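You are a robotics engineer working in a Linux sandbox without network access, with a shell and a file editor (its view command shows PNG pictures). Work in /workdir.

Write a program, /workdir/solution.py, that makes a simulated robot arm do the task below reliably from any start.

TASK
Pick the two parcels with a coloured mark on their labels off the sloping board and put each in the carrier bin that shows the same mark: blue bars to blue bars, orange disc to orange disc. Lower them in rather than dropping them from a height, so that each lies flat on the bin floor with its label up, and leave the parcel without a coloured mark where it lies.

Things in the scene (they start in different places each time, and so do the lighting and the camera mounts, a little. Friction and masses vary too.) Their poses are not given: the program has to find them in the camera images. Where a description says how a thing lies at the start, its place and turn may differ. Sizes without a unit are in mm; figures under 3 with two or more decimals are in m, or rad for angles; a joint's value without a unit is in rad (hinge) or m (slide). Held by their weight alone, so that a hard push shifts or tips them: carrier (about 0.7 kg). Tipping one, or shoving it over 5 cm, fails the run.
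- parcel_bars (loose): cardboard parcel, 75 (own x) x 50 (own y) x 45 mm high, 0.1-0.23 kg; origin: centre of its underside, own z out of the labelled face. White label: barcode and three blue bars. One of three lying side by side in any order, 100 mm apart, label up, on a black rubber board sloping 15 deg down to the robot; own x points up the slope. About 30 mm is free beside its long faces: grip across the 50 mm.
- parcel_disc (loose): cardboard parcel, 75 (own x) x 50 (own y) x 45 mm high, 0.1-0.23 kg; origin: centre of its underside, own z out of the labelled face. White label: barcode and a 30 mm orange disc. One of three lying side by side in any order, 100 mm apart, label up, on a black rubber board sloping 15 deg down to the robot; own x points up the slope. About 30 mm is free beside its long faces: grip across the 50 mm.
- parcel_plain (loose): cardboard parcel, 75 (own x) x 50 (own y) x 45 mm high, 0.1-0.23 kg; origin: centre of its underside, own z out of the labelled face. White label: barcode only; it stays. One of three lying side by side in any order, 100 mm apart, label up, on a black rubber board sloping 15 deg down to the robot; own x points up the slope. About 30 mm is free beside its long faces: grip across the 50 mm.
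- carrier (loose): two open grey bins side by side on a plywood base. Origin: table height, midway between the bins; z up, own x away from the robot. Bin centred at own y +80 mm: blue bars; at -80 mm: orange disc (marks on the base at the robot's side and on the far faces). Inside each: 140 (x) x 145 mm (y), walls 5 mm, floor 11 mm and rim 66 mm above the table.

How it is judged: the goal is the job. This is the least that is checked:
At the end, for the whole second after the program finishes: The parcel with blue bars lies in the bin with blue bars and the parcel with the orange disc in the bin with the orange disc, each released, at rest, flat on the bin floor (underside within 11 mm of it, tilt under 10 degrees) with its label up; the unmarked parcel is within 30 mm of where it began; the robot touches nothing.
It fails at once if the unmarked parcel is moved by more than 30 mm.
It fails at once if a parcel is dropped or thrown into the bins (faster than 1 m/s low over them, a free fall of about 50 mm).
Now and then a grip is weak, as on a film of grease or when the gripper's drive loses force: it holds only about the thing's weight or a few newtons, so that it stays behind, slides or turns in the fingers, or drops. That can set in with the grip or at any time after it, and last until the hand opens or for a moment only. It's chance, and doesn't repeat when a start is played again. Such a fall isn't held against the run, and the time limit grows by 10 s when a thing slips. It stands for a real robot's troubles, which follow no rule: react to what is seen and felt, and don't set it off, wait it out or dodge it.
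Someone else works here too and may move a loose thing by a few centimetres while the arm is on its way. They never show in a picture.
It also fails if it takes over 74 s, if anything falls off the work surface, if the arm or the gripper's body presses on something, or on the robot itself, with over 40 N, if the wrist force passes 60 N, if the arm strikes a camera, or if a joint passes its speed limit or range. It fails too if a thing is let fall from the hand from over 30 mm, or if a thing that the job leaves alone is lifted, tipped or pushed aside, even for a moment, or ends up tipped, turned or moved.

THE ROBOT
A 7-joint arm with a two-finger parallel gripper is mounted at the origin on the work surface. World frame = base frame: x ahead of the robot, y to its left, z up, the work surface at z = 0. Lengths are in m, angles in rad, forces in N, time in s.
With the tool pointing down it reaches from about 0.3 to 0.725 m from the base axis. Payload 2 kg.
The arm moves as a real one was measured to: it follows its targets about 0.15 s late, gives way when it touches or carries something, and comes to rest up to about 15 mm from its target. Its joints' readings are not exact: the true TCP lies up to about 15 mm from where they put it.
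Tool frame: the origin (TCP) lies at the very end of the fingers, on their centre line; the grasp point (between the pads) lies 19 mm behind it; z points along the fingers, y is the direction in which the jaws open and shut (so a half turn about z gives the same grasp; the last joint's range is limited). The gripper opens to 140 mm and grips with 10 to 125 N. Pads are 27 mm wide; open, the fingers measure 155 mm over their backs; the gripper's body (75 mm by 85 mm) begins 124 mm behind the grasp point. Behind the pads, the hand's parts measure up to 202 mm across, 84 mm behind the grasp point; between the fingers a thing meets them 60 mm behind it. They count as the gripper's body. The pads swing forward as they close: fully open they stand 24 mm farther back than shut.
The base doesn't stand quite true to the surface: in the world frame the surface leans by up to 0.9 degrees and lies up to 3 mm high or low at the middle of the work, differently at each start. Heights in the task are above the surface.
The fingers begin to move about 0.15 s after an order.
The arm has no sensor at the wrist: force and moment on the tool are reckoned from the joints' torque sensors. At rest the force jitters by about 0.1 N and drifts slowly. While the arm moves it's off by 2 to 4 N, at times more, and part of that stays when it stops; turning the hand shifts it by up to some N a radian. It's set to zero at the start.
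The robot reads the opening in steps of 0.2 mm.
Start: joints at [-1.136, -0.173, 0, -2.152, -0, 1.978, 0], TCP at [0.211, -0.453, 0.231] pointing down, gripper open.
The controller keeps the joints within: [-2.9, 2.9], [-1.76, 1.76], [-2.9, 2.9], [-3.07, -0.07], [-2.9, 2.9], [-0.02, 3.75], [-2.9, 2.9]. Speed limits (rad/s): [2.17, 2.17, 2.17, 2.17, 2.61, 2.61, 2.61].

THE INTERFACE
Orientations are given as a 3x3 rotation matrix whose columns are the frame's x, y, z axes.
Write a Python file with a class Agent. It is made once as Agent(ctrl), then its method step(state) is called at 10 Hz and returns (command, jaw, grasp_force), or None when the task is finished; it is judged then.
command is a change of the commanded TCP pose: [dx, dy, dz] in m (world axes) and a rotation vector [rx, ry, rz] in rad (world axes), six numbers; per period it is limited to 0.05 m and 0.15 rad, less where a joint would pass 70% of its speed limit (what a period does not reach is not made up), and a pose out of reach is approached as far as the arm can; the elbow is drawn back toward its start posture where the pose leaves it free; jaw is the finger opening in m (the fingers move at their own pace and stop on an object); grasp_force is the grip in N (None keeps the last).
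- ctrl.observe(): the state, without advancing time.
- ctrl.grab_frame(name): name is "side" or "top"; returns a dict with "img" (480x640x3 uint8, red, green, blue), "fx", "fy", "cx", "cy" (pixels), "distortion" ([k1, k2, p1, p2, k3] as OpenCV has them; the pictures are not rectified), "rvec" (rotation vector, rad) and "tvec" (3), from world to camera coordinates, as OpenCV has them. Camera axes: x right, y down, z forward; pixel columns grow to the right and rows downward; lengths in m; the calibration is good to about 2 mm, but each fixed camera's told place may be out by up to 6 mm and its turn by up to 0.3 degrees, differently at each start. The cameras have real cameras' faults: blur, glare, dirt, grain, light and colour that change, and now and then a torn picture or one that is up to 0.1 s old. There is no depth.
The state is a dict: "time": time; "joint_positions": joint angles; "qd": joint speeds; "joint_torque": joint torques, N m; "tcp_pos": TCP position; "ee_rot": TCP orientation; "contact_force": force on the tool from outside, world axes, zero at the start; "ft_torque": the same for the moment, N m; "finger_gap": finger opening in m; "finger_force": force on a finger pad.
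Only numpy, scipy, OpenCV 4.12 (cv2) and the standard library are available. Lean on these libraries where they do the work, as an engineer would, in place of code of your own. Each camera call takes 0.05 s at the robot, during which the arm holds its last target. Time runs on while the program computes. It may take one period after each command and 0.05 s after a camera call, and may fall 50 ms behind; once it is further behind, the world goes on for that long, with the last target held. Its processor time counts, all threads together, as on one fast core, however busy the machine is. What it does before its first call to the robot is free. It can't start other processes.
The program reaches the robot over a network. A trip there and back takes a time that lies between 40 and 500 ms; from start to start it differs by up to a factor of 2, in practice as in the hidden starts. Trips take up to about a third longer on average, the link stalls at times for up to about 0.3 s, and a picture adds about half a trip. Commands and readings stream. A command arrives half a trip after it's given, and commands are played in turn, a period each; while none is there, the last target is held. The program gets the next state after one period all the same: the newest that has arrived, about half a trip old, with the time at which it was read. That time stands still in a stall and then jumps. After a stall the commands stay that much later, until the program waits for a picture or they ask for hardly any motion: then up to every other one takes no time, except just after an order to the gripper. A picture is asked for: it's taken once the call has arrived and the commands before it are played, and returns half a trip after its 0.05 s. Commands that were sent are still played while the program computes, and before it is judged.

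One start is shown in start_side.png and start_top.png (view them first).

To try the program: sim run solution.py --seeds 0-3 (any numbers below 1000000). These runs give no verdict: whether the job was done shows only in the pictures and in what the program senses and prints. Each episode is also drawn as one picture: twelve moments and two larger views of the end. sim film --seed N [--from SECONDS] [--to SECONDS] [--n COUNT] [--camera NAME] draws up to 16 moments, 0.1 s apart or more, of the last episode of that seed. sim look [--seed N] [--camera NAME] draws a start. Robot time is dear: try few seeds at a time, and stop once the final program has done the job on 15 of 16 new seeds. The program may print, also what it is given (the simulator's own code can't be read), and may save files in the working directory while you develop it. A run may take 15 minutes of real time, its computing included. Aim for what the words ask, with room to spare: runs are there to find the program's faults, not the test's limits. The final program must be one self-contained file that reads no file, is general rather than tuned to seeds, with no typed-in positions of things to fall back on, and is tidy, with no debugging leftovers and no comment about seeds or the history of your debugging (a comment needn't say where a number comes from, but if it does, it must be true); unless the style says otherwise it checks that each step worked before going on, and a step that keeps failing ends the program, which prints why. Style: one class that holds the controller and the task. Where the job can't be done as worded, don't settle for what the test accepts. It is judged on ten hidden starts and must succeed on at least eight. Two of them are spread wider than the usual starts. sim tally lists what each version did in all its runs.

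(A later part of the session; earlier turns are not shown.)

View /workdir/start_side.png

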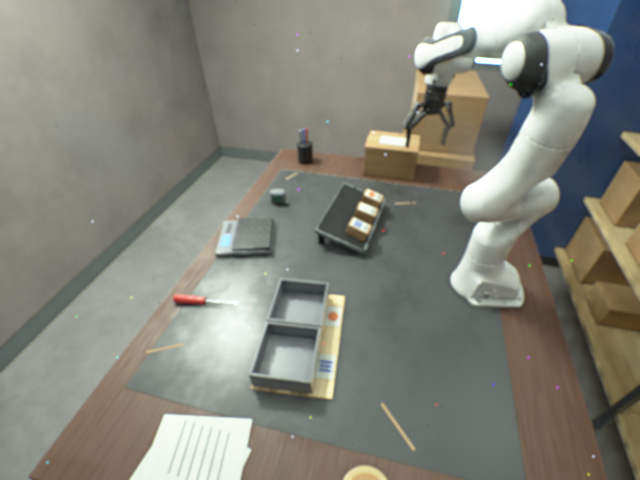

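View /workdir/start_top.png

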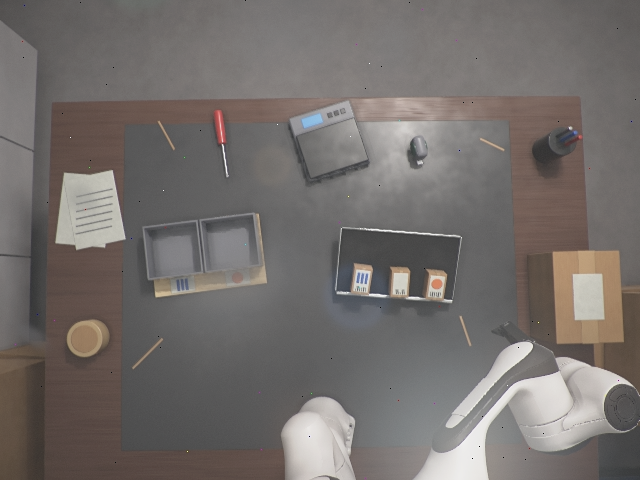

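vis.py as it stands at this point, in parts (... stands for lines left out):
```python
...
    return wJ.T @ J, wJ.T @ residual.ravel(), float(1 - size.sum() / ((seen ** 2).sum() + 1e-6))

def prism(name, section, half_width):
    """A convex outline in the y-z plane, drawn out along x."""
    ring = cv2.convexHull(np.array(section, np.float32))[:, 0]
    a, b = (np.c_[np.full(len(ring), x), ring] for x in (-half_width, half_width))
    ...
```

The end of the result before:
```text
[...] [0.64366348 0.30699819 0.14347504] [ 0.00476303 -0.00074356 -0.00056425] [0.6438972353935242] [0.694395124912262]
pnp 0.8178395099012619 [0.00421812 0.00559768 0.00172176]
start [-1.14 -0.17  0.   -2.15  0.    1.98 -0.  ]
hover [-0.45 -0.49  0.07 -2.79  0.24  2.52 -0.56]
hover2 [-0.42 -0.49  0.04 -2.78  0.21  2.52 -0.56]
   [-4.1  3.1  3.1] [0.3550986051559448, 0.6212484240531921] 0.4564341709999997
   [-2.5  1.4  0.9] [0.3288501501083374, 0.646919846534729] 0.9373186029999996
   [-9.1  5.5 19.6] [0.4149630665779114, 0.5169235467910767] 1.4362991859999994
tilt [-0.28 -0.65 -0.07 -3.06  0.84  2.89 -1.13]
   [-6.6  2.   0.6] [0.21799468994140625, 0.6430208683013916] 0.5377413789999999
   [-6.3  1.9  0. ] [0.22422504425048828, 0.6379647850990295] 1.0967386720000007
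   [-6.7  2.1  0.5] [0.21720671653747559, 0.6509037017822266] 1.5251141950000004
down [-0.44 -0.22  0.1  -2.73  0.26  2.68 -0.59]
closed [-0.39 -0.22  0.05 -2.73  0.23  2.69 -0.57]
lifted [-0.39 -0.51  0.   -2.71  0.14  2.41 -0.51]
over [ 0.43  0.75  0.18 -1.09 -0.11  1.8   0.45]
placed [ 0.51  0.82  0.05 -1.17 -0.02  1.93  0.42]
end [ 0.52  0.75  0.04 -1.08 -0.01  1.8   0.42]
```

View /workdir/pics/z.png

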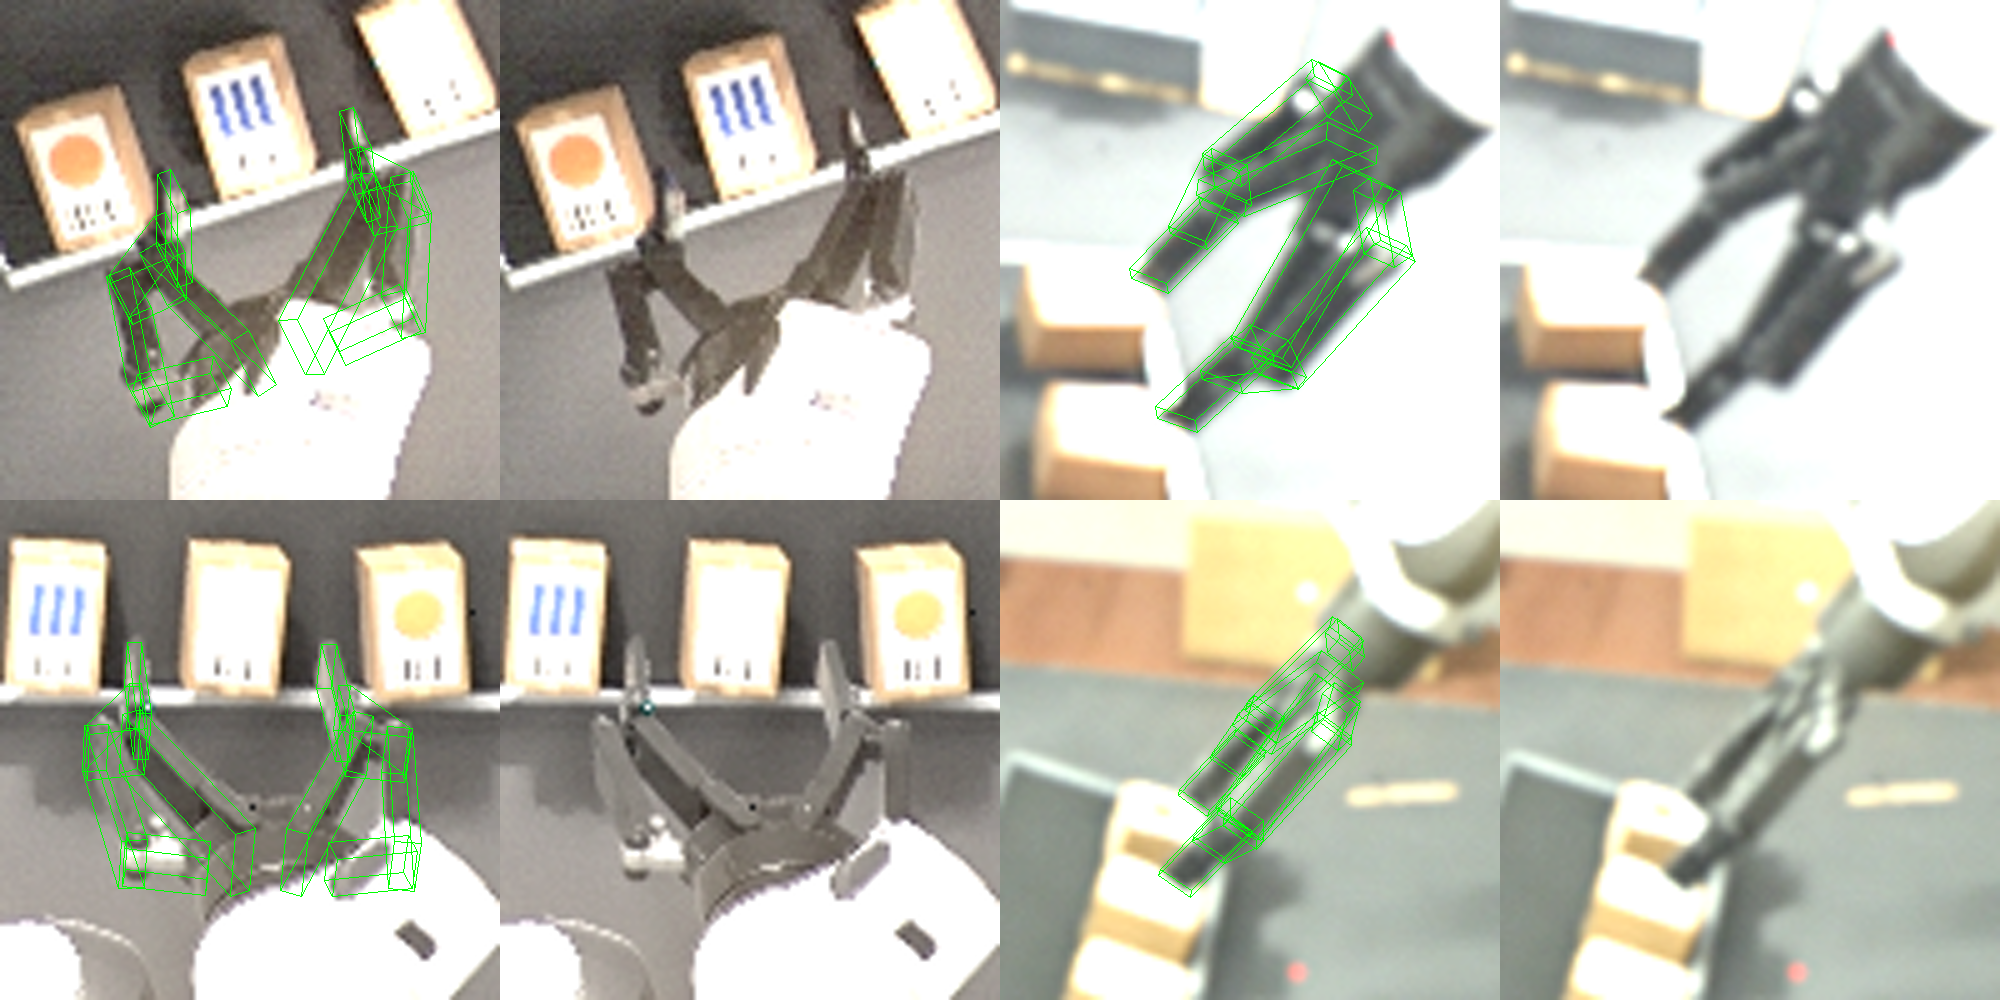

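```bash
cd /workdir; cat > solution.py <<'E'
"""Sort two marked parcels from a sloping board into the bins that show the same marks.

Things are found by drawing models of them and fitting the drawings to both cameras' pictures.
The fingers are fitted the same way, which measures the error of the joint readings. Every
approach is preceded by a fresh look and guarded by force, and every delivery is checked by eye.

Poses are 4x4 matrices. A model is a list of solids, and a thing is a pair (model, pose).
"""
from itertools import product

import cv2
import numpy as np
from scipy import fft
from scipy.spatial.transform import Rotation

cv2.setNumThreads(1)

# Sizes (m)
HALF = np.array([0.075, 0.050, 0.045]) / 2      # of a parcel
SLOPE = np.radians(15)
BOARD_HALF, BOARD_Z = (0.092, 0.166), 0.056     # BOARD_Z: height of the board's middle
ROW_X, ROW_PITCH = -0.043, 0.100                # the row of parcels in the board's frame
BIN_Y = {"bars": 0.080, "disc": -0.080}
BIN_HALF, WALL = np.array([0.070, 0.0725]), 0.005
BASE_Z, FLOOR_Z, RIM_Z = 0.006, 0.011, 0.066

# Vision
COLOURS = dict(ground=(95, 95, 95), rubber=(50, 50, 50), frame=(200, 200, 200), card=(200, 155, 110),
               label=(235, 235, 235), code=(170, 170, 170), disc=(235, 140, 70), bars=(70, 90, 190),
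               wood=(215, 185, 130), floor=(150, 150, 150), wall=(115, 115, 115), rim=(160, 160, 160),
               hand=(35, 35, 35), metal=(130, 130, 130))
LENS_BLUR = {"top": 0.5, "side": 1.1}           # pixels
SUBPIXELS = 3
CELL = 0.005                                    # grid of the search over the whole table
PLAN_X, PLAN_Y = 0.08 + CELL * np.arange(180), -0.72 + CELL * np.arange(288)
GOOD_FIT = 0.5                                  # share of the picture's contrast that a model explains

# Motion
PERIOD = 0.1
GRIP_FORCE, SQUEEZE = 40.0, 0.018               # the jaws are ordered SQUEEZE narrower than the parcel
HOVER = 0.085                                   # length of the straight approach to a grip
CARRY_Z = 0.150                                 # height of a carried parcel's centre
MAX_TRIES = 5
UP = np.array([0.0, 0.0, 1.0])


# ---------------------------------------------------------------- geometry

def pose(xyz=(0, 0, 0), rotvec=(0, 0, 0)):
    T = np.eye(4)
    T[:3, :3] = cv2.Rodrigues(np.array(rotvec, float))[0]
    T[:3, 3] = xyz
    return T


def planar(p):
    return pose((p[0], p[1], 0), (0, 0, p[2]))


def apply(T, points):
    return np.asarray(points) @ T[:3, :3].T + T[:3, 3]


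def local(T, points):
    return (np.asarray(points) - T[:3, 3]) @ T[:3, :3]


def turn_between(A, B):
    return Rotation.from_matrix(B[:3, :3] @ A[:3, :3].T).as_rotvec()


def turned(T, rotvec):
    """The pose turned about its own origin, by a rotation given in world axes."""
    return pose(T[:3, 3], rotvec) @ pose(-T[:3, 3]) @ T


def distance(A, B):
    return np.linalg.norm(A[:3, 3] - B[:3, 3])


def bearing(T):
    return np.arctan2(T[1, 3], T[0, 3])


def upper_face(T):
    """Index and outward direction of the pose's axis that is nearest to the vertical."""
    axis = int(np.argmax(np.abs(T[2, :3])))
    return axis, T[:3, axis] * np.sign(T[2, axis])


def nudged(T, p):
    """The pose slid and spun on its support (3 parameters), and lifted and tilted off it (3 more)."""
    axis, n = upper_face(T)
    u = T[:3, (axis + 1) % 3]
    v = np.cross(n, u)
    q = np.r_[p, np.zeros(6 - len(p))]
    return pose(q[0] * u + q[1] * v + q[3] * n) @ turned(T, q[2] * n + q[4] * u + q[5] * v)


def tool_pose(angle, radius, z, lean=0.0):
    """The tool pointing down and leaning outward, in cylinder coordinates about the base."""
    return planar((0, 0, angle)) @ pose((radius, 0, z), (0, -lean, 0)) @ pose(rotvec=(np.pi, 0, 0))


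def overreach(T):
    """How far a tool pose puts the wrist outside its comfortable distance from the shoulder."""
    z = T[:3, 2]
    outward = T[:3, 3] * (1, 1, 0)
    outward = outward - z * (outward @ z)
    wrist = T[:3, 3] - 0.34 * z - 0.088 * outward / np.linalg.norm(outward)
    span = np.linalg.norm(wrist - 0.333 * UP)
    return max(0.225 - span, span - 0.695, 0.0)


def arm_points(joints):
    """Points along the arm from the shoulder to the flange."""
    a = (0, 0, 0, 0.0825, -0.0825, 0, 0.088)
    d = (0.333, 0, 0.316, 0, 0.384, 0, 0)
    twist = np.pi / 2 * np.array([0, -1, 1, 1, -1, 1, 1])
    T, points = np.eye(4), []
    for i in range(7):
        T = T @ pose((a[i], 0, 0), (twist[i], 0, 0)) @ pose((0, 0, d[i]), (0, 0, joints[i]))
        points.append(T[:3, 3])
    return np.vstack([points[1:], apply(T, [[0, 0, -0.03], [0, 0, 0.085]])])


# ---------------------------------------------------------------- models

def solid(faces, flat=False):
    """A convex body from (surface name, polygon) pairs; flat ones lie under all the others."""
    polygons = [p for _, p in faces]
    points = np.vstack(polygons)
    return dict(names=[n for n, _ in faces], points=points, flat=flat,
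                centre=(points.min(0) + points.max(0)) / 2, half=np.ptp(points, axis=0) / 2,
                starts=np.cumsum([0] + [len(p) for p in polygons]),
                normals=np.array([np.cross(p[1] - p[0], p[2] - p[1]) for p in polygons]))


def rect(x0, x1, y0, y1, z):
    return np.array([[x0, y0, z], [x1, y0, z], [x1, y1, z], [x0, y1, z]], float)


def box_faces(name, top, x0, x1, y0, y1, z0, z1):
    low, high = rect(x0, x1, y0, y1, z0), rect(x0, x1, y0, y1, z1)
    sides = [(f"{name} {i}", np.array([low[i - 1], low[i], high[i], high[i - 1]])) for i in range(4)]
    return sides + [(f"{name} under", low[::-1]), (top, high)]


def mark_faces(kind, x, y, z, r):
    if kind == "disc":
        a = np.linspace(0, 2 * np.pi, 12, endpoint=False)
        return [("disc", np.c_[x + r * np.cos(a), y + r * np.sin(a), np.full(12, z)])]
    if kind == "bars":
        return [("bars", rect(x - r, x + r, y + r * (c - 0.22), y + r * (c + 0.22), z)) for c in (-0.78, 0, 0.78)]
    return []


def parcel_model(kind):
    x, y, z = HALF
    label = [("label", rect(-0.033, 0.033, -0.021, 0.021, z)), ("code", rect(-0.029, -0.015, -0.015, 0.015, z))]
    return [solid(box_faces("card", "card top", -x, x, -y, y, -z, z) + label + mark_faces(kind, 0.009, 0, z, 0.015))]


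def board_model():
    x, y = BOARD_HALF
    return [solid([("frame", rect(-x - 0.004, x + 0.003, -y - 0.003, y + 0.003, 0)),
                   ("rubber", rect(-x + 0.004, x - 0.002, -y + 0.002, y - 0.002, 0))], flat=True)]


def carrier_model():
    base, walls = [("wood", rect(-0.126, 0.078, -0.1625, 0.1625, BASE_Z))], []
    a, b = BIN_HALF
    for kind, y in BIN_Y.items():
        base += [("label", rect(-0.123, -0.077, y - 0.035, y + 0.035, BASE_Z)),
                 ("floor", rect(-a, a, y - b, y + b, FLOOR_Z))] + mark_faces(kind, -0.099, y, BASE_Z, 0.017)
        spans = [(x, x + WALL, y - b, y + b) for x in (-a - WALL, a)]
        spans += [(-a - WALL, a + WALL, edge, edge + WALL) for edge in (y - b - WALL, y + b)]
        walls += [solid(box_faces(f"wall {i}", "rim", *span, BASE_Z, RIM_Z)) for i, span in enumerate(spans)]
    return [solid(base, flat=True)] + walls


def prism(name, section, half_width):
    """A convex outline in the y-z plane, drawn out along x."""
    ring = cv2.convexHull(np.array(section, np.float32))[:, 0]
    a, b = (np.c_[np.full(len(ring), x), ring] for x in (-half_width, half_width))
    faces = [(f"{name} flat", b), (f"{name} flat", a[::-1])]
    for i in range(len(ring)):
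        side = "left" if ring[i, 1] > ring[i - 1, 1] else "right"
        faces.append((f"{name} {side}", np.array([a[i - 1], a[i], b[i], b[i - 1]])))
    return solid(faces)


def link_section(a, b, radius):
    along = (b - a) / np.linalg.norm(b - a) * radius
    across = along[::-1] * (1, -1)
    return [end + side * across for end in (a - along / 2, b + along / 2) for side in (-1, 1)]


def finger_model(gap):
    """Both fingers in the tool frame: each is a pad on a parallelogram with 100 mm links."""
    sine = (gap / 2 - 0.0036) / 0.1
    along = np.array([sine, np.sqrt(1 - sine ** 2)])
    outer, inner = np.array([0.0306, -0.178]), np.array([0.0127, -0.1716])
    elbow = outer + 0.018 * along + 0.026 * along[::-1] * (1, -1)
    end = outer + 0.1 * along
    y, z = gap / 2, end[1]
    pad = list(product((y, y + 0.0075), (z + 0.013, z + 0.078)))
    holder = [(y + 0.003, z), end + (0.004, -0.005), end + (0.005, 0.003), (y + 0.009, z + 0.04), (y + 0.003, z + 0.04)]
    pieces = [("hand", pad, 0.0125), ("hand", holder, 0.0125),
              ("hand", link_section(inner, inner + 0.1 * along, 0.005), 0.0175),
              ("hand", link_section(elbow, end, 0.006), 0.0135),
              ("metal", link_section(outer, elbow, 0.006), 0.0105)]
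    return [prism(name, np.multiply(section, (side, 1)), w) for name, section, w in pieces for side in (-1, 1)]


BOARD, CARRIER = board_model(), carrier_model()
PARCELS = {kind: parcel_model(kind) for kind in ("bars", "disc", "plain")}
PALM = [prism("hand", [(s * y, z) for y, z in ((0.02, -0.143), (0.0425, -0.165), (0.038, -0.235)) for s in (-1, 1)], 0.033)]
BOARD_TILT = pose((0, 0, BOARD_Z), (0, -SLOPE, 0))
SLOTS = [pose((ROW_X, i * ROW_PITCH, HALF[2])) for i in (-1, 0, 1)]


def loaded_board(p):
    T = planar(p) @ BOARD_TILT
    return [(BOARD, T)] + [(PARCELS["plain"], T @ slot) for slot in SLOTS]


def empty_carrier(p):
    return [(CARRIER, planar(p))]


def finger_points(gap):
    """Points on the edges of the fingers' front halves, for clearance checks."""
    points = np.vstack([np.linspace(s["points"][:-1], s["points"][1:], 4).reshape(-1, 3) for s in finger_model(gap)])
    return np.unique(points[points[:, 2] > -0.12].round(3), axis=0)


def clearance(points, boxes):
    """Least distance from the points to boxes given as (pose, half sizes)."""
    least = 1.0
    for T, half in boxes:
        outside = np.abs(local(T, points)) - half
        least = min(least, (np.linalg.norm(np.maximum(outside, 0), axis=1) + np.minimum(outside.max(1), 0)).min())
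    return least


# ---------------------------------------------------------------- vision

def make_view(name, frames):
    """A camera's calibration with the median of its pictures, which drops grain and tears."""
    f = frames[0]
    img = np.median([g["img"] for g in frames], 0).astype(np.float32)
    return dict(img=img, clear=np.ones(img.shape[:2], np.float32), blur=LENS_BLUR[name], T=pose(f["tvec"], f["rvec"]),
                K=np.array([[f["fx"], 0, f["cx"]], [0, f["fy"], f["cy"]], [0, 0, 1]]), dist=np.array(f["distortion"], float))


def eye(view):
    return local(view["T"], np.zeros(3))


def project(view, points):
    """Pixels of world points; cv2.projectPoints is too slow here because of its Jacobian."""
    c = apply(view["T"], np.reshape(points, (-1, 3)))
    xy = c[:, :2] / c[:, 2:]
    k1, k2, p1, p2, k3 = view["dist"]
    r = (xy * xy).sum(1, keepdims=True)
    bent = xy * (1 + r * (k1 + r * (k2 + r * k3)) + 2 * xy @ [[p2], [p1]]) + r * (p2, p1)
    return bent * view["K"].diagonal()[:2] + view["K"][:2, 2]


def back_project(view, pixel, point, normal):
    """Where a pixel's ray meets a plane."""
    xy = cv2.undistortPoints(np.array([[pixel]], float), view["K"], view["dist"])[0, 0]
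    ray = view["T"][:3, :3].T @ np.r_[xy, 1]
    return eye(view) + ray * ((point - eye(view)) @ normal) / (ray @ normal)


def outlines(view, things):
    return [project(view, apply(T, s["points"])) for model, T in things for s in model]


def silhouette(view, things, grow):
    mask = np.zeros(view["img"].shape[:2], np.uint8)
    for pixels in outlines(view, things):
        cv2.fillConvexPoly(mask, cv2.convexHull(pixels.round().astype(np.int32)), 1)
    return cv2.dilate(mask, np.ones((2 * grow + 1, 2 * grow + 1), np.uint8)) > 0


def mask_arm(view, joints, things):
    """Mark what the arm and the given things hide as not clear."""
    points = arm_points(joints)
    pixels, depths = project(view, points).round().astype(int), apply(view["T"], points)[:, 2]
    for i in range(len(points) - 1):
        width = (0.17 if i < len(points) - 2 else 0.12) * view["K"][0, 0] / max(depths[i:i + 2].min(), 0.2)
        cv2.line(view["clear"], tuple(pixels[i]), tuple(pixels[i + 1]), 0, int(width))
    view["clear"][silhouette(view, things, 2)] = 0


def window(view, pixels, margin):
    size = np.array(view["img"].shape[1::-1])
    low = np.clip(pixels.min(0) - margin, 0, size - 16).astype(int)
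    high = np.clip(pixels.max(0) + margin + 1, low + 16, size).astype(int)
    return (*low, *(high - low))


def crop(img, box):
    return img[box[1]:box[1] + box[3], box[0]:box[0] + box[2]]


def surface_names(things):
    return ["ground"] + sorted({name for model, _ in things for s in model for name in s["names"]})


def usual_colours(names):
    return np.array([COLOURS[name.split()[0]] for name in names], np.float32)


def draw(view, things, names, box, palette):
    """Picture of the things inside a box of pixels, with a row of the palette for each named surface."""
    x0, y0, w, h = box
    canvas = np.zeros((h * SUBPIXELS, w * SUBPIXELS), np.uint8)
    camera = eye(view)
    solids = [(s, T) for model, T in things for s in model]
    solids.sort(key=lambda e: -np.inf if e[0]["flat"] else -np.linalg.norm((apply(e[1], e[0]["centre"]) - camera)[:2]))
    for s, T in solids:
        points, starts = apply(T, s["points"]), s["starts"]
        pixels = (((project(view, points) - (x0, y0) + 0.5) * SUBPIXELS - 0.5) * 16).round().astype(np.int32)
        for i in np.flatnonzero(((s["normals"] @ T[:3, :3].T) * (camera - points[starts[:-1]])).sum(1) > 0):
            cv2.fillConvexPoly(canvas, pixels[starts[i]:starts[i + 1]], names.index(s["names"][i]), cv2.LINE_8, 4)
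    return cv2.resize(palette.take(canvas, 0), (w, h), interpolation=cv2.INTER_AREA)


def band_pass(img, clear, blur):
    """The picture without grain and without slow changes of light, from its clear pixels alone."""
    weight = clear[..., None]
    fine = cv2.GaussianBlur(img * weight, (0, 0), blur) / (cv2.GaussianBlur(clear, (0, 0), blur)[..., None] + 1e-4)
    coarse = cv2.blur(img * weight, (13, 13)) / (cv2.blur(clear, (13, 13))[..., None] + 1e-4)
    return (fine - coarse) * weight


def features(img, clear=None):
    """Brightness and warmth, with the local contrast evened out."""
    clear = np.ones(img.shape[:2], np.float32) if clear is None else clear
    f = band_pass(np.dstack([img.mean(2), img[..., 0] - img[..., 2]]), clear, 0.8)
    return f / np.sqrt(cv2.blur((f ** 2).sum(2), (15, 15)) + 100)[..., None]


def compare(view, things_at, p, steps=(), blur=1.0, stiffness=1.0):
    """Compare the picture around the first of things_at(p) with a drawing of them all.

    The surfaces' colours are solved for, held toward the usual ones by `stiffness`. If the view has a
    backdrop, the things are drawn over it. Returns the share of contrast explained, the share of the
    thing that is in sight, and the normal equations for a change of p in units of `steps`.
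    """
    things = things_at(p)
    box = window(view, np.vstack(outlines(view, things[:1])), 9)
    img, clear = crop(view["img"], box), crop(view["clear"], box)
    whole = crop(silhouette(view, things[:1], 3), box)
    mask = whole & (clear > 0)
    sight = mask.sum() / (whole.sum() + 1)
    if sight < 0.2:
        return 0.0, 0.0, np.zeros((len(steps), len(steps))), np.zeros(len(steps))

    names = surface_names(things)
    usual, identity = usual_colours(names), np.eye(len(names), dtype=np.float32)
    filtered = lambda picture: band_pass(picture, clear, blur)[mask]
    shown = lambda q, palette: cv2.GaussianBlur(draw(view, things_at(q), names, box, palette), (0, 0), view["blur"])
    cover = shown(p, identity)
    behind = np.zeros_like(img)
    if "backdrop" in view:
        behind = crop(view["backdrop"], box)
        behind = behind * np.median(((img + 5) / (behind + 5))[(cover[..., 0] > 0.9) & (clear > 0)], 0)
    target, A = filtered(img - cover[..., :1] * behind), filtered(cover)
    weight = np.ones((len(A), 1), np.float32)
    for _ in range(3):
        drawn = A @ usual
        gain = max((weight * drawn * target).sum() / ((weight * drawn ** 2).sum() + 1e-6), 0.05)
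        colours = np.linalg.solve(A.T @ (weight * A) + stiffness * identity, A.T @ (weight * target) + stiffness * gain * usual)
        residual = target - A @ colours
        size = (residual ** 2).sum(1, keepdims=True)
        scale = 4 * np.median(size) + 10
        weight = 1 / (1 + size / scale)
    score = 1 - size.sum() / ((filtered(img - behind) ** 2).sum() + 1e-6)

    palette = np.c_[colours, identity[0]].astype(np.float32)
    J = np.zeros((residual.size, len(steps)))
    for i, step in enumerate(np.diag(steps)):
        change = (shown(p + step, palette) - shown(p - step, palette)) / 2
        J[:, i] = filtered(change[..., :3] + change[..., 3:] * behind).ravel()
    weighted = J * np.repeat(weight, 3)[:, None] / scale
    return float(score), sight, weighted.T @ J, weighted.T @ residual.ravel()


def fit(views, things_at, p, steps=(0.002, 0.002, 0.025), blurs=(2.0, 2.0, 1.4, 1.0, 1.0)):
    """Gauss-Newton fit of p, coarse to fine. Returns p and its score, weighted by what is in sight."""
    p = np.array(p, float)
    for blur in blurs:
        scores, sights, H, g = zip(*(compare(v, things_at, p, steps, blur, 20.0 if blur >= 2 else 1.0) for v in views))
        H = sum(H)
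        p += np.clip(1.3 * np.linalg.solve(H + 1e-3 * (1 + H.trace()) * np.eye(len(p)), sum(g)), -3, 3) * steps
    return p, np.average(scores, weights=np.square(sights) + 1e-6)


def search_table(view, things_at, layers):
    """Likeliest few (x, y, yaw) of things anywhere on the table. `layers` maps heights to the surfaces there."""
    n, far = 45, 100.0
    above = dict(T=pose((0, 0, far), np.array([1, 1, 0]) * np.pi / np.sqrt(2)), dist=np.zeros(5),
                 K=np.array([[far / CELL, 0, n], [0, far / CELL, n], [0, 0, 1]]))
    things, box = things_at((0, 0, 0)), (0, 0, 2 * n + 1, 2 * n + 1)
    names = surface_names(things)
    drawn = features(draw(above, things, names, box, usual_colours(names)))
    template, plan = [], []
    for z, surfaces in layers.items():
        region = draw(above, things, names, box, np.isin(names, surfaces).astype(np.float32))
        template.append(drawn * cv2.dilate(region, np.ones((5, 5)))[..., None])
        grid = np.stack(np.meshgrid(PLAN_X, PLAN_Y, [z], indexing="ij"), -1)
        pixels = project(view, grid).reshape(len(PLAN_X), len(PLAN_Y), 2).astype(np.float32)
        smooth = cv2.GaussianBlur(view["img"], (0, 0), 0.7)
        plan.append(features(cv2.remap(smooth, pixels, None, cv2.INTER_LINEAR, borderMode=cv2.BORDER_REPLICATE)))
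    template, shape = np.dstack(template), plan[0].shape[:2]
    spectrum = fft.rfft2(np.dstack(plan).transpose(2, 0, 1))
    found = []
    for degrees in range(-88, 89, 4):
        spun = cv2.warpAffine(template, cv2.getRotationMatrix2D((n, n), degrees, 1), box[2:])
        match = fft.irfft2((spectrum * fft.rfft2(spun.transpose(2, 0, 1), shape).conj()).sum(0), shape)
        _, score, _, (j, i) = cv2.minMaxLoc(np.roll(match, (n, n), (0, 1)))
        found.append((score, np.array([PLAN_X[i], PLAN_Y[j], np.radians(degrees)])))
    found.sort(key=lambda e: -e[0])
    best = []
    for score, p in found:
        if score > 0.6 * found[0][0] and all(np.linalg.norm((p - q) * (1, 1, 0.1)) > 0.03 for q in best):
            best.append(p)
    return best[:4]


def search_near(view, thing, radius, taken=()):
    """Best match for a thing shifted along its support, away from the `taken` poses: (score, pose)."""
    T = thing[1]
    names = surface_names([thing])
    box = window(view, np.vstack(outlines(view, [thing])), 5)
    template = features(cv2.GaussianBlur(draw(view, [thing], names, box, usual_colours(names)), (0, 0), view["blur"]))
    reach = radius * view["K"][0, 0] / apply(view["T"], T[:3, 3])[2]
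    area = window(view, np.array([box[:2], np.add(box[:2], box[2:])]), reach)
    match = cv2.matchTemplate(features(crop(view["img"], area), crop(view["clear"], area)), template, cv2.TM_CCORR)
    origin = project(view, T[:3, 3])[0] + area[:2] - box[:2]
    for other in taken:
        cv2.circle(match, tuple((project(view, other[:3, 3])[0] - origin).round().astype(int)), 9, 0, -1)
    _, score, _, corner = cv2.minMaxLoc(match)
    centre = back_project(view, origin + corner, T[:3, 3], upper_face(T)[1])
    return score / (template ** 2).sum(), pose(centre - T[:3, 3]) @ T


def mark_warmth(view, T):
    """Red less blue where a parcel has its mark, as a share of brightness."""
    spots = [(0.009 + x, y, HALF[2]) for x, y in product(np.linspace(-0.010, 0.010, 7), repeat=2)]
    pixels = project(view, apply(T, spots)).astype(np.float32)
    red, _, blue = cv2.remap(view["img"], pixels[None], None, cv2.INTER_LINEAR)[0].mean(0)
    return (red - blue) / (red + blue + 1)


# ---------------------------------------------------------------- the robot

class Agent:
    """Runs the task as a generator that yields one command a period.

    Poses are in the top camera's idea of the world. A step that fails raises RuntimeError.
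    """

    def __init__(self, ctrl):
        self.ctrl = ctrl
        self.state = None
        self.aim = None                 # the tool pose last asked for
        self.offset = np.zeros(3)       # where the cameras see the tool, less where the joints put it
        self.jaw = 0.14
        self.held = None                # kind of the parcel in the hand
        self.side_camera = None         # pose of the side camera, brought into line with the top one
        self.board = self.carrier = None
        self.parcels = {}
        self.task = self.run()

    def step(self, state):
        self.state = state
        try:
            command = next(self.task, None)
        except RuntimeError as error:
            print(f"Giving up: {error}")
            return None
        return None if command is None else (command, self.jaw, GRIP_FORCE)

    def say(self, text):
        print(f"{self.state['time']:5.1f} s: {text}")

    # ------------------------------------------------------------ task

    def run(self):
        self.aim = self.tool()
        home = self.aim.copy()
        views = self.survey()
        yield from self.calibrate_hand(views)
        tries = dict.fromkeys(BIN_Y, 0)
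        queue = sorted(BIN_Y, key=lambda k: -distance(self.parcels[k], self.parcels["plain"]))
        while pending := [k for k in queue if not self.delivered(k)]:
            kind = pending[0]
            tries[kind] += 1
            if tries[kind] > MAX_TRIES:
                raise RuntimeError(f"the {kind} parcel is not in its bin after {MAX_TRIES} tries")
            try:
                grip = yield from self.pick(kind)
                yield from self.place(kind, grip)
            except RuntimeError as error:
                self.say(f"{kind}: {error}")
                if self.held:
                    yield from self.set_down()
            yield from self.inspect(kind, home)
            self.say(f"the {kind} parcel {'lies' if self.delivered(kind) else 'does not lie'} flat in its bin")
        self.say("done")

    def delivered(self, kind):
        T = self.parcels[kind]
        x, y, z = local(self.carrier, T[:3, 3])
        inside = np.all(np.abs([x, y - BIN_Y[kind]]) < BIN_HALF)
        return inside and z < FLOOR_Z + HALF[2] + 0.011 and T[2, 2] > np.cos(np.radians(10))

    def pick(self, kind):
        """Grip a parcel and lift it. Returns the parcel's pose in the tool frame."""
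        grasp, opening, width = self.plan_grasp(kind)
        for _ in range(4):
            self.jaw = opening
            yield from self.travel(grasp @ pose((0, 0, -HOVER)))
            yield from self.settle()
            before = self.parcels[kind]
            views = self.look()
            if self.support(before[:3, 3])[0] == "carrier":
                self.track_carrier(views)
            if not self.track_parcel(views, kind):
                raise RuntimeError("the parcel is not where it was seen")
            for other in self.parcels:
                if other != kind and distance(self.parcels[other], self.parcels[kind]) < 0.16:
                    self.track_parcel(views, other)
            grasp, opening, width = self.plan_grasp(kind)
            if distance(before, self.parcels[kind]) < 0.008:
                break
            self.say(f"the {kind} parcel has moved")
        else:
            raise RuntimeError("the parcel does not keep still")
        self.jaw = opening
        yield from self.move(grasp @ pose((0, 0, -HOVER)))
        if (yield from self.advance(grasp[:3, 2], HOVER, 0.07)) and distance(self.tool(), grasp) > 0.012:
            raise RuntimeError("the fingers met something on the way down")
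        yield from self.close(width)
        self.held = kind
        grip = np.linalg.inv(self.tool()) @ self.parcels[kind]
        grip[1, 3] = 0
        self.aim = self.tool()
        yield from self.move(self.aim @ pose((0, 0, -0.06)), 0.15, grip=grip, stop_if_weak=True)
        yield from self.move(pose(UP * max(CARRY_Z - (self.aim @ grip)[2, 3], 0)) @ self.aim, 0.2, grip=grip)
        return grip

    def close(self, width):
        """Close the jaws, and once more if the grip comes out weak."""
        opening = self.jaw
        for _ in range(2):
            self.jaw = width - SQUEEZE
            yield from self.wait_until(lambda: self.state["finger_force"] > 0.7 * GRIP_FORCE, 1.5)
            yield from self.hold(0.2)
            fits = abs(self.state["finger_gap"] - width) < 0.006
            if fits and not self.grip_is_weak():
                return
            gap = self.state["finger_gap"]
            yield from self.open(opening)
            if not fits:
                raise RuntimeError(f"the jaws stopped at {gap * 1000:.0f} mm")
        raise RuntimeError("the grip is weak")

    def open(self, gap):
        self.held, self.jaw = None, gap
        if not (yield from self.wait_until(lambda: self.state["finger_gap"] > gap - 0.003, 2.0)):
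            self.say("the jaws did not open fully")

    def grip_is_weak(self):
        return self.state["finger_force"] < 0.4 * GRIP_FORCE

    def place(self, kind, grip):
        """Carry the parcel over its bin, lower it until the floor is felt, and let go."""
        for _ in range(4):
            goal = self.plan_place(kind, grip)
            height = CARRY_Z - (goal @ grip)[2, 3]
            yield from self.move(pose(UP * height) @ goal, grip=grip)
            yield from self.settle(grip)
            before = self.carrier
            if not self.track_carrier(self.look(grip)):
                self.say("the carrier is hard to see")
            if distance(before, self.carrier) > 0.008:
                self.say("the carrier has moved")
                continue
            touched = yield from self.advance(-UP, height + 0.025, 0.08, creep=0.04, grip=grip)
            if touched and self.tool()[2, 3] - goal[2, 3] < 0.04:
                self.parcels[kind] = self.tool() @ grip
                yield from self.open(self.state["finger_gap"] + 0.022)
                return
            self.say("the parcel did not reach the bin's floor")
            yield from self.move(pose(UP * height) @ goal, 0.2, grip=grip)
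        raise RuntimeError("the parcel cannot be lowered into its bin")

    def set_down(self):
        """Put a parcel that cannot be delivered back where it was picked up."""
        goal = self.last_grasp
        above = goal @ pose((0, 0, -0.04))
        yield from self.travel(above) if distance(self.aim, above) > 0.08 else self.move(above, 0.1)
        yield from self.advance(goal[:3, 2], 0.045, 0.04)
        yield from self.open(min(self.jaw + SQUEEZE + 0.03, 0.14))

    def inspect(self, kind, home):
        """Back out, take the arm out of the cameras' way, and see where the parcels lie."""
        rise = (CARRY_Z - self.aim[2, 3]) / max(-self.aim[2, 2], 0.5)
        if rise > 0:
            yield from self.move(self.aim @ pose((0, 0, -rise)), 0.25)
        angle = bearing(self.parcels[kind])
        aside = tool_pose(angle - 0.8 * np.sign(angle), 0.38, 0.22)
        for stand, radius in ((aside, 0.15), (home, 0.35), (home, 0.35)):
            yield from self.move(stand)
            yield from self.wait_until(self.is_still, 1.5)
            views = self.look()
            self.track_carrier(views)
            for other in self.parcels:
                if other != kind:
                    self.track_parcel(views, other)
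            if self.find_parcel(views, kind, radius):
                return
        raise RuntimeError(f"the {kind} parcel cannot be found")

    # ------------------------------------------------------------ planning

    def obstacles(self, kind, near):
        """Boxes that the fingers must keep clear of while they handle a parcel."""
        boxes = [(T, HALF) for other, T in self.parcels.items() if other != kind]
        boxes += [(self.carrier @ pose(s["centre"]), s["half"]) for s in CARRIER if not s["flat"]]
        boxes.append((self.board @ pose((-BOARD_HALF[0], 0, 0)), np.array([0.004, BOARD_HALF[1], 0.012])))
        return [box for box in boxes if clearance(near[None], [box]) < 0.12]

    def plan_grasp(self, kind):
        """The best grip on a parcel as it lies: (tool pose, opening to come in with, width gripped).

        A parcel whose label is not up is gripped at a slant, so that the hand can roll it over.
        """
        T = self.parcels[kind]
        centre = T[:3, 3]
        vertical, up = upper_face(T)
        label_up = vertical == 2 and T[2, 2] > 0
        boxes = self.obstacles(kind, centre)
        depth = HALF[vertical] - max(0.012, HALF[vertical] - 0.0105)
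        options = []
        for axis in {0, 1} - {vertical}:
            across = T[:3, axis] * np.sign(np.cross(T[:3, axis], -up)[:2] @ centre[:2])
            along = np.cross(across, -up)
            if label_up:
                slants = (0, -0.2, 0.2)
            else:
                sides = (-1, 1) if vertical == 2 else (np.sign(along @ T[:3, 2]),)
                slants = [side * angle for side in sides for angle in (0.45, 0.6, 0.75)]
            for spare in (0.021, 0.015, 0.010, 0.006):
                points = finger_points(2 * (HALF[axis] + spare))
                points = np.vstack([points, points - 0.03 * UP])
                for slant, sideways in product(slants, (0, -0.005, 0.005)):
                    z = -up * np.cos(slant) - along * np.sin(slant)
                    G = np.eye(4)
                    G[:3] = np.c_[np.cross(across, z), across, z, centre + depth * z + sideways * across]
                    room = min(clearance(apply(G, points), boxes), spare - abs(sideways), 0.018)
                    cost = 0.02 * abs(slant) + 0.008 * (axis == 0) if label_up else 0.01 * (0.75 - abs(slant))
                    cost += overreach(G) + overreach(G @ pose((0, 0, -HOVER))) + 0.1 * abs(sideways)
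                    cost += 0.05 * max(abs(across[2]) - 0.3, 0)
                    options.append((room - cost, room, G, 2 * (HALF[axis] + spare), 2 * HALF[axis]))
        _, room, grasp, opening, width = max(options, key=lambda e: e[0])
        if room < -0.002:
            raise RuntimeError("there is no room for the fingers")
        self.last_grasp = grasp
        return grasp, opening, width

    def plan_place(self, kind, grip):
        """The best tool pose for laying the held parcel on its bin's floor, label up if this grip allows."""
        toward_hand = -grip[2, :3]
        face = UP if toward_hand[2] > -0.3 else np.eye(3)[np.argmax(np.abs(toward_hand[:2]))]
        face = face * np.sign(face @ toward_hand)
        lie = pose(rotvec=np.cross(face, UP) * np.pi / 2)
        middle = self.carrier @ pose((0, BIN_Y[kind], FLOOR_Z))
        boxes = self.obstacles(kind, middle[:3, 3])
        body = apply(grip, PARCELS["plain"][0]["points"])
        points = np.vstack([finger_points(self.jaw + SQUEEZE + 0.022), body])
        points = np.vstack([points, points - 0.03 * UP])
        options = []
        for quarter, tip in product(range(4), (0, -0.1, 0.1, -0.3, 0.3)):
            G = middle @ planar((0, 0, quarter * np.pi / 2)) @ lie @ np.linalg.inv(grip) @ pose(rotvec=(0, tip, 0))
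            held = apply(G, body)
            shift = middle[:3, 3] - np.r_[(held.min(0) + held.max(0))[:2] / 2, held[:, 2].min()]
            G = pose(shift) @ G
            facing = G[:2, 0] @ G[:2, 3] / np.linalg.norm(G[:2, 3]) / np.linalg.norm(G[:2, 0])
            cost = 0.04 * abs(tip) + 0.01 * (1 - facing) + (facing < 0) + overreach(G) + overreach(pose(0.11 * UP) @ G)
            options.append((min(clearance(apply(G, points), boxes), 0.018) - cost, G))
        return max(options, key=lambda e: e[0])[1]

    # ------------------------------------------------------------ seeing

    def look(self, grip=None, frames=1, mask_fingers=True):
        """Views from the top and the side, with what the robot hides masked out."""
        views = [make_view(name, [self.ctrl.grab_frame(name) for _ in range(frames)]) for name in ("top", "side")]
        self.state = self.ctrl.observe()
        if self.side_camera is not None:
            views[1]["T"] = self.side_camera
        hand = [(PALM + finger_model(self.state["finger_gap"]), self.tool())] if mask_fingers else []
        if grip is not None:
            hand.append((PARCELS["plain"], self.tool() @ grip))
        for view in views:
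            mask_arm(view, self.state["joint_positions"], hand)
        return views

    def survey(self):
        """Find the board, the carrier and the parcels, and align the side camera with the top one."""
        for _ in range(3):
            top, side = views = self.look(frames=3)
            found, points, pixels = [], [], []
            for things_at, layers in (
                    (loaded_board, {BOARD_Z: ["frame"], BOARD_Z + 0.032: ["card top", "label", "code"]}),
                    (empty_carrier, {BASE_Z: ["wood", "label", "bars", "disc"], RIM_Z: ["rim"]})):
                steps = (0.002, 0.002, 0.015)
                p, score = max((fit([top], things_at, p, steps) for p in search_table(top, things_at, layers)), key=lambda e: e[1])
                q, _ = fit([side], things_at, p, steps, (3.0, 3.0, 2.0, 2.0, 1.4, 1.0))
                found.append((p, score))
                corners = rect(-0.08, 0.08, -0.15, 0.15, RIM_Z)
                points.append(apply(planar(p), corners))
                pixels.append(project(side, apply(planar(q), corners)))
            if min(score for _, score in found) < 0.3:
                continue
            self.board, self.carrier = planar(found[0][0]) @ BOARD_TILT, planar(found[1][0])
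            rvec, tvec = cv2.solvePnPRefineLM(np.vstack(points), np.vstack(pixels), side["K"], side["dist"],
                                              cv2.Rodrigues(side["T"][:3, :3])[0], side["T"][:3, 3:].copy())
            side["T"] = pose(tvec.ravel(), rvec.ravel())
            row = [self.board @ slot for slot in SLOTS]
            warmth = np.array([sum(mark_warmth(view, T) for view in views) for T in row])
            self.parcels = {kind: row[i] for kind, i in zip(("bars", "plain", "disc"), np.argsort(warmth))}
            if np.diff(np.sort(warmth)).min() > 0.03 and all([self.track_parcel(views, kind) for kind in self.parcels]):
                self.side_camera = side["T"]
                return views
        raise RuntimeError("the board, its three parcels and the carrier cannot all be made out")

    def calibrate_hand(self, empty_views):
        """Show the fingers to both cameras and measure how far they are from where the joints put them."""
        self.jaw = 0.092
        angle = (bearing(self.board) + bearing(self.carrier)) / 2
        for radius in (0.59, 0.63):
            yield from self.move(tool_pose(angle, radius, 0.165, lean=0.8))
            yield from self.wait_until(self.is_still, 2.0)
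            views = self.look(frames=2, mask_fingers=False)
            for view, empty in zip(views, empty_views):
                view["backdrop"] = empty["img"]
            tool, fingers = self.tool(), finger_model(self.state["finger_gap"])
            hand_at = lambda p: [(fingers[:8], pose(p) @ tool), (fingers[8:] + PALM, pose(p) @ tool)]
            offset, score = fit(views, hand_at, np.zeros(3), np.full(3, 0.002), (3.5, 3.0, 2.5, 2.0, 2.0, 1.4, 1.0, 1.0))
            self.say(f"the fingers are seen {np.round(offset * 1000)} mm from their reading (fit {score:.2f})")
            if score > 0.35 and np.linalg.norm(offset) < 0.035:
                self.offset = offset
                self.aim = pose(offset) @ self.aim
                return
        self.say("the fingers cannot be made out: going by the joint readings")

    def support(self, point):
        """What lies under a point: its name, and the pose of its surface."""
        if np.all(np.abs(local(self.board, point)[:2]) < BOARD_HALF):
            return "board", self.board
        x, y, _ = local(self.carrier, point)
        if abs(x) < BIN_HALF[0] + WALL and abs(y) < 0.16:
            return "carrier", self.carrier @ pose(FLOOR_Z * UP)
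        return "table", np.eye(4)

    def laid(self, T):
        """A parcel's pose when it has come to rest on what is under it."""
        surface = self.support(T[:3, 3])[1]
        axis, up = upper_face(T)
        normal = surface[:3, 2]
        drop = (local(surface, T[:3, 3])[2] - HALF[axis]) / normal[2]
        return pose(-drop * UP) @ turned(T, Rotation.align_vectors(normal, up)[0].as_rotvec())

    def parcel_scene(self, kind, T):
        """Function from nudges of a parcel's pose to the parcel among its surroundings."""
        around = [(BOARD, self.board), (CARRIER, self.carrier)]
        around = [thing for thing in around if distance(thing[1], T) < 0.26]
        around += [(PARCELS[k], P) for k, P in self.parcels.items() if k != kind and distance(P, T) < 0.15]
        return lambda p: [(PARCELS[kind], nudged(T, p))] + around

    def fit_parcel(self, views, kind, T, free=False):
        """Refine a parcel's pose on its support, or freely in space: (score, pose)."""
        steps = (0.002, 0.002, 0.06) + (0.002, 0.08, 0.06) * free
        p, score = fit(views, self.parcel_scene(kind, T), np.zeros(len(steps)), steps)
        return score, nudged(T, p)

    def track_parcel(self, views, kind):
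        """Update a parcel that may have slid a little. Returns whether it was seen."""
        T = self.parcels[kind]
        taken = [P for k, P in self.parcels.items() if k != kind]
        starts = [T]
        for view in views:
            match, guess = search_near(view, (PARCELS[kind], T), 0.05, taken)
            if match > 0.3 and all(distance(guess, start) > 0.008 for start in starts):
                starts.append(guess)
        score, T = max((self.fit_parcel(views, kind, start) for start in starts), key=lambda e: e[0])
        if score < GOOD_FIT or any(distance(T, other) < 0.04 for other in taken):
            return False
        self.parcels[kind] = T
        return True

    def track_carrier(self, views):
        """Update the carrier, and with it the parcels inside. Returns whether it was seen."""
        T = self.carrier
        starts = [T]
        for view in views:
            match, guess = search_near(view, (CARRIER, T), 0.07)
            if match > 0.15 and all(distance(guess, start) > 0.008 for start in starts):
                starts.append(guess)
        results = []
        for start in starts:
            p, score = fit(views, lambda q: [(CARRIER, nudged(start, q))], np.zeros(3), (0.002, 0.002, 0.015))
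            results.append((score, nudged(start, p)))
        score, moved = max(results, key=lambda e: e[0])
        if score < 0.3:
            return False
        for kind, P in self.parcels.items():
            if kind != self.held and self.support(P[:3, 3])[0] == "carrier":
                self.parcels[kind] = moved @ np.linalg.inv(T) @ P
        self.carrier = moved
        return True

    def find_parcel(self, views, kind, radius):
        """Update a parcel that was let go or lost, however it has landed. Returns whether it was seen."""
        expected = self.laid(self.parcels[kind])
        results = [self.fit_parcel(views, kind, expected)]
        if results[0][0] < 0.7:
            taken = [P for k, P in self.parcels.items() if k != kind]
            guesses = []
            for roll in ((0, 0, 0), (np.pi / 2, 0, 0), (0, np.pi / 2, 0), (np.pi, 0, 0)):
                matches = []
                for yaw in np.radians(np.arange(0, 180 if any(roll) else 360, 20)):
                    T = pose(expected[:3, 3], (0, 0, yaw)) @ pose(rotvec=roll)
                    matches.append(search_near(views[0], (PARCELS[kind], T), radius, taken))
                guesses += [T for _, T in sorted(matches, key=lambda e: -e[0])[:2]]
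            for T in guesses:
                rest = self.laid(T)
                centre = back_project(views[0], project(views[0], T[:3, 3])[0], rest[:3, 3], upper_face(rest)[1])
                results.append(self.fit_parcel(views, kind, pose(centre - rest[:3, 3]) @ rest))
            results.sort(key=lambda e: -e[0])
            twins = [turned(T, half * np.pi * upper_face(T)[1]) for _, T in results[:3] for half in (0, 1)]
            T = max(twins, key=lambda T: sum(compare(view, self.parcel_scene(kind, T), (), stiffness=30.0)[0] for view in views))
            results = [self.fit_parcel(views, kind, T)]
            score, T = self.fit_parcel(views, kind, self.fit_parcel(views, kind, results[0][1], True)[1], True)
            results.append((score - 0.06, T))
        score, T = max(results, key=lambda e: e[0])
        if score < GOOD_FIT:
            return False
        self.parcels[kind] = T
        return True

    # ------------------------------------------------------------ moving

    def tool(self):
        T = np.eye(4)
        T[:3, :3], T[:3, 3] = self.state["ee_rot"], self.state["tcp_pos"] + self.offset
        return T

    def is_still(self):
        return np.abs(self.state["qd"]).max() < 0.04 and distance(self.tool(), self.aim) < 0.03

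    def send(self, command, grip=None):
        """Give one command, then check that the parcel carried with `grip` is still between the pads."""
        yield command
        if grip is not None and self.state["finger_gap"] < self.jaw + SQUEEZE / 2:
            self.parcels[self.held], self.held = self.tool() @ grip, None
            raise RuntimeError("the parcel slipped out of the hand")

    def hold(self, seconds, grip=None):
        for _ in range(round(seconds / PERIOD)):
            yield from self.send(np.zeros(6), grip)

    def wait_until(self, condition, seconds, grip=None):
        for _ in range(round(seconds / PERIOD)):
            yield from self.send(np.zeros(6), grip)
            if condition():
                return True
        return False

    def move(self, goal, speed=0.42, grip=None, stop_if_weak=False):
        """Move smoothly to a pose, along an arc about the base. `speed` is the peak."""
        angles = bearing(self.aim), bearing(goal)
        start, end = (planar((0, 0, -angle)) @ T for angle, T in zip(angles, (self.aim, goal)))
        turn = turn_between(start, end)
        length = np.hypot(distance(start, end), (angles[1] - angles[0]) * (start[0, 3] + end[0, 3]) / 2)
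        seconds = max(1.5 * length / speed, 1.5 * np.linalg.norm(turn), 2 * np.sqrt(length))
        weak = 0
        for t in np.linspace(0, 1, int(seconds / PERIOD) + 2)[1:]:
            s = t * t * (3 - 2 * t)
            T = planar((0, 0, np.interp(s, (0, 1), angles))) @ pose(s * (end - start)[:3, 3]) @ turned(start, s * turn)
            command = np.r_[(T - self.aim)[:3, 3], turn_between(self.aim, T)]
            self.aim = T
            yield from self.send(command, grip)
            weak = weak + 1 if self.grip_is_weak() else 0
            if stop_if_weak and weak >= 2:
                raise RuntimeError("the grip gave way while lifting")

    def travel(self, goal):
        """Move to a pose without sweeping low over things."""
        over = pose(UP * max(CARRY_Z - 0.02 - goal[2, 3], 0)) @ goal
        if distance(self.aim, goal) > 0.06 and distance(over, goal) > 0.01:
            yield from self.move(over)
        yield from self.move(goal)

    def settle(self, grip=None):
        """Come to rest, and take out what the arm falls short of its target."""
        for _ in range(3):
            yield from self.hold(0.3, grip)
            yield from self.wait_until(self.is_still, 1.2, grip)
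            error = np.r_[(self.aim - self.tool())[:3, 3], turn_between(self.tool(), self.aim)]
            if np.linalg.norm(error[:3]) > 0.002:
                for _ in range(2):
                    yield from self.send(np.clip(error / 2, -0.04, 0.04), grip)
            if np.linalg.norm(error[:3]) < 0.012:
                yield from self.hold(0.2, grip)
                return
        raise RuntimeError("the arm does not reach its target")

    def advance(self, direction, length, speed, creep=0.015, grip=None):
        """Go straight on, slowly for the last `creep`, until something is felt. Returns whether it was."""
        origin, resting = self.aim[:3, 3].copy(), self.state["contact_force"].copy()
        push = lambda: (resting - self.state["contact_force"]) @ direction
        gone, idle = 0.0, 0
        while idle < 4:
            stride = min((speed if length - gone > creep else 0.03) * PERIOD, length - gone)
            gone, idle = gone + stride, idle + (stride <= 0)
            drift = self.tool()[:3, 3] - origin
            drift -= direction * (drift @ direction)
            self.aim = pose(stride * direction) @ self.aim
            yield from self.send(np.r_[stride * direction - 0.1 * drift, 0, 0, 0], grip)
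            if push() > 5.5:
                yield from self.hold(0.3, grip)
                if push() > 5.0:
                    back = max((self.aim - self.tool())[:3, 3] @ direction - 0.003, 0)
                    self.aim = pose(-back * direction) @ self.aim
                    yield from self.send(np.r_[-back * direction, 0, 0, 0], grip)
                    yield from self.hold(0.2, grip)
                    return True
        return False
E
cat > t5.py <<'E'
import pickle,glob,time,numpy as np,solution as S,lib
class C:
    def __init__(s,fr,st): s.fr,s.st,s.k=fr,st,0
    def grab_frame(s,n): s.k+=1; return s.fr[n][s.k%len(s.fr[n])]
    def observe(s): return s.st
if __name__=='__main__':
  of=S.Agent.fit_parcel
  def f(s,*a,**k):
    r=of(s,*a,**k);print('   ',a[1],round(r[0],2),(S.local(s.board,r[1][:3,3])*1e3).round(),end='');return r
  S.Agent.fit_parcel=f
  for fn in lib.fs:
    fr,st=pickle.load(open(fn,'rb'));a=S.Agent(C(fr,st));a.state=st
    t=time.process_time();v=a.survey();t1=time.process_time()
    g=a.plan_grasp('bars');t2=time.process_time();grip=np.linalg.inv(g[0])@a.parcels['bars'];a.jaw=.032;p=a.plan_place('bars',grip);t3=time.process_time()
    print('\n',[round(sum(S.mark_warmth(w,T) for w in v),2) for T in a.parcels.values()],round(t1-t,2),round(t2-t1,2),round(t3-t2,2),g[1:],grip[:3,3].round(3),p[:3,2].round(2),p[:3,3].round(3))
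E
python3 t5.py
```

```text
    bars 0.88 [-43.   3.  23.]    plain 0.91 [-44. 103.  23.]    disc 0.87 [ -43. -102.   23.]
 [np.float32(-0.15), np.float32(0.01), np.float32(0.48)] 2.28 0.07 0.02 (np.float64(0.092), np.float64(0.05)) [-0.    0.   -0.01] [ 0. -0. -1.] [ 0.595 -0.183  0.023]
    bars 0.92 [-43. 103.  23.]    plain 0.95 [ -43. -102.   22.]    disc 0.95 [-42.  -2.  22.]
 [np.float32(-0.23), np.float32(0.02), np.float32(0.49)] 2.25 0.07 0.04 (np.float64(0.092), np.float64(0.05)) [-0.    0.   -0.01] [ 0. -0. -1.] [0.592 0.384 0.023]
    bars 0.92 [-44.  -1.  22.]    plain 0.91 [ -44. -101.   22.]    disc 0.92 [-44. 101.  22.]
 [np.float32(-0.28), np.float32(0.02), np.float32(0.64)] 2.06 0.06 0.02 (np.float64(0.092), np.float64(0.05)) [ 0.     0.    -0.011] [ 0. -0. -1.] [ 0.66  -0.157  0.023]
    bars 0.93 [-43.   6.  22.]    plain 0.94 [-43. 104.  22.]    disc 0.93 [ -42. -104.   22.]
 [np.float32(-0.11), np.float32(0.12), np.float32(0.74)] 1.94 0.06 0.03 (np.float64(0.092), np.float64(0.05)) [ 0.     0.    -0.011] [-0.  0. -1.] [ 0.491 -0.188  0.023]
    bars 0.95 [-45.  98.  23.]    plain 0.95 [-44.   3.  23.]    disc 0.96 [-44. -98.  23.]
 [np.float32(-0.15), np.float32(0.1), np.float32(0.71)] 3.01 0.06 0.03 (np.float64(0.092), np.float64(0.05)) [ 0.     0.005 -0.01 ] [-0.  0. -1.] [0.594 0.406 0.023]
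    bars 0.92 [-43. -99.  23.]    plain 0.95 [-43.   3.  22.]    disc 0.94 [-43.  99.  23.]
 [np.float32(-0.18), np.float32(0.0), np.float32(0.38)] 1.86 0.07 0.02 (np.float64(0.092), np.float64(0.05)) [ 0.     0.    -0.011] [ 0. -0. -1.] [0.528 0.305 0.023]
    bars 0.89 [-43.   4.  23.]    plain 0.9 [-43. -96.  22.]    disc 0.91 [-43.  95.  23.]
 [np.float32(-0.16), np.float32(0.07), np.float32(0.62)] 1.88 0.07 0.03 (np.float64(0.08), np.float64(0.05)) [-0.    -0.    -0.011] [ 0.  0. -1.] [ 0.584 -0.186  0.023]
    bars 0.9 [-43.   4.  23.]    plain 0.86 [-43. -99.  22.]    disc 0.86 [-43.  97.  23.]
 [np.float32(-0.16), np.float32(0.03), np.float32(0.51)] 1.84 0.07 0.02 (np.float64(0.092), np.float64(0.05)) [ 0.    -0.005 -0.011] [ 0.  0. -1.] [ 0.541 -0.198  0.023]
    bars 0.93 [-45.  97.  22.]    plain 0.93 [-45.   0.  22.]    disc 0.95 [-45. -98.  23.]
 [np.float32(-0.23), np.float32(0.01), np.float32(0.54)] 1.9 0.06 0.03 (np.float64(0.092), np.float64(0.05)) [-0.   -0.   -0.01] [-0. -0. -1.] [0.632 0.386 0.023]
    bars 0.95 [-43.   6.  23.]    plain 0.94 [ -44. -102.   22.]    disc 0.93 [-43. 100.  23.]
 [np.float32(-0.16), np.float32(0.01), np.float32(0.42)] 2.28 0.06 0.02 (np.float64(0.092), np.float64(0.05)) [ 0.    -0.005 -0.011] [ 0.  0. -1.] [0.596 0.337 0.023]
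    bars 0.94 [-43.   2.  23.]    plain 0.94 [-43. 102.  23.]    disc 0.89 [ -43. -105.   22.]
 [np.float32(-0.18), np.float32(0.04), np.float32(0.49)] 1.91 0.09 0.03 (np.float64(0.092), np.float64(0.05)) [-0.     0.    -0.011] [ 0.  0. -1.] [ 0.455 -0.202  0.023]
    bars 0.91 [-44. -95.  22.]    plain 0.92 [-43.  99.  23.]    disc 0.93 [-43.  -3.  23.]
 [np.float32(-0.11), np.float32(0.03), np.float32(0.35)] 2.27 0.06 0.02 (np.float64(0.092), np.float64(0.05)) [-0.    -0.005 -0.011] [-0. -0. -1.] [ 0.574 -0.189  0.023]
```

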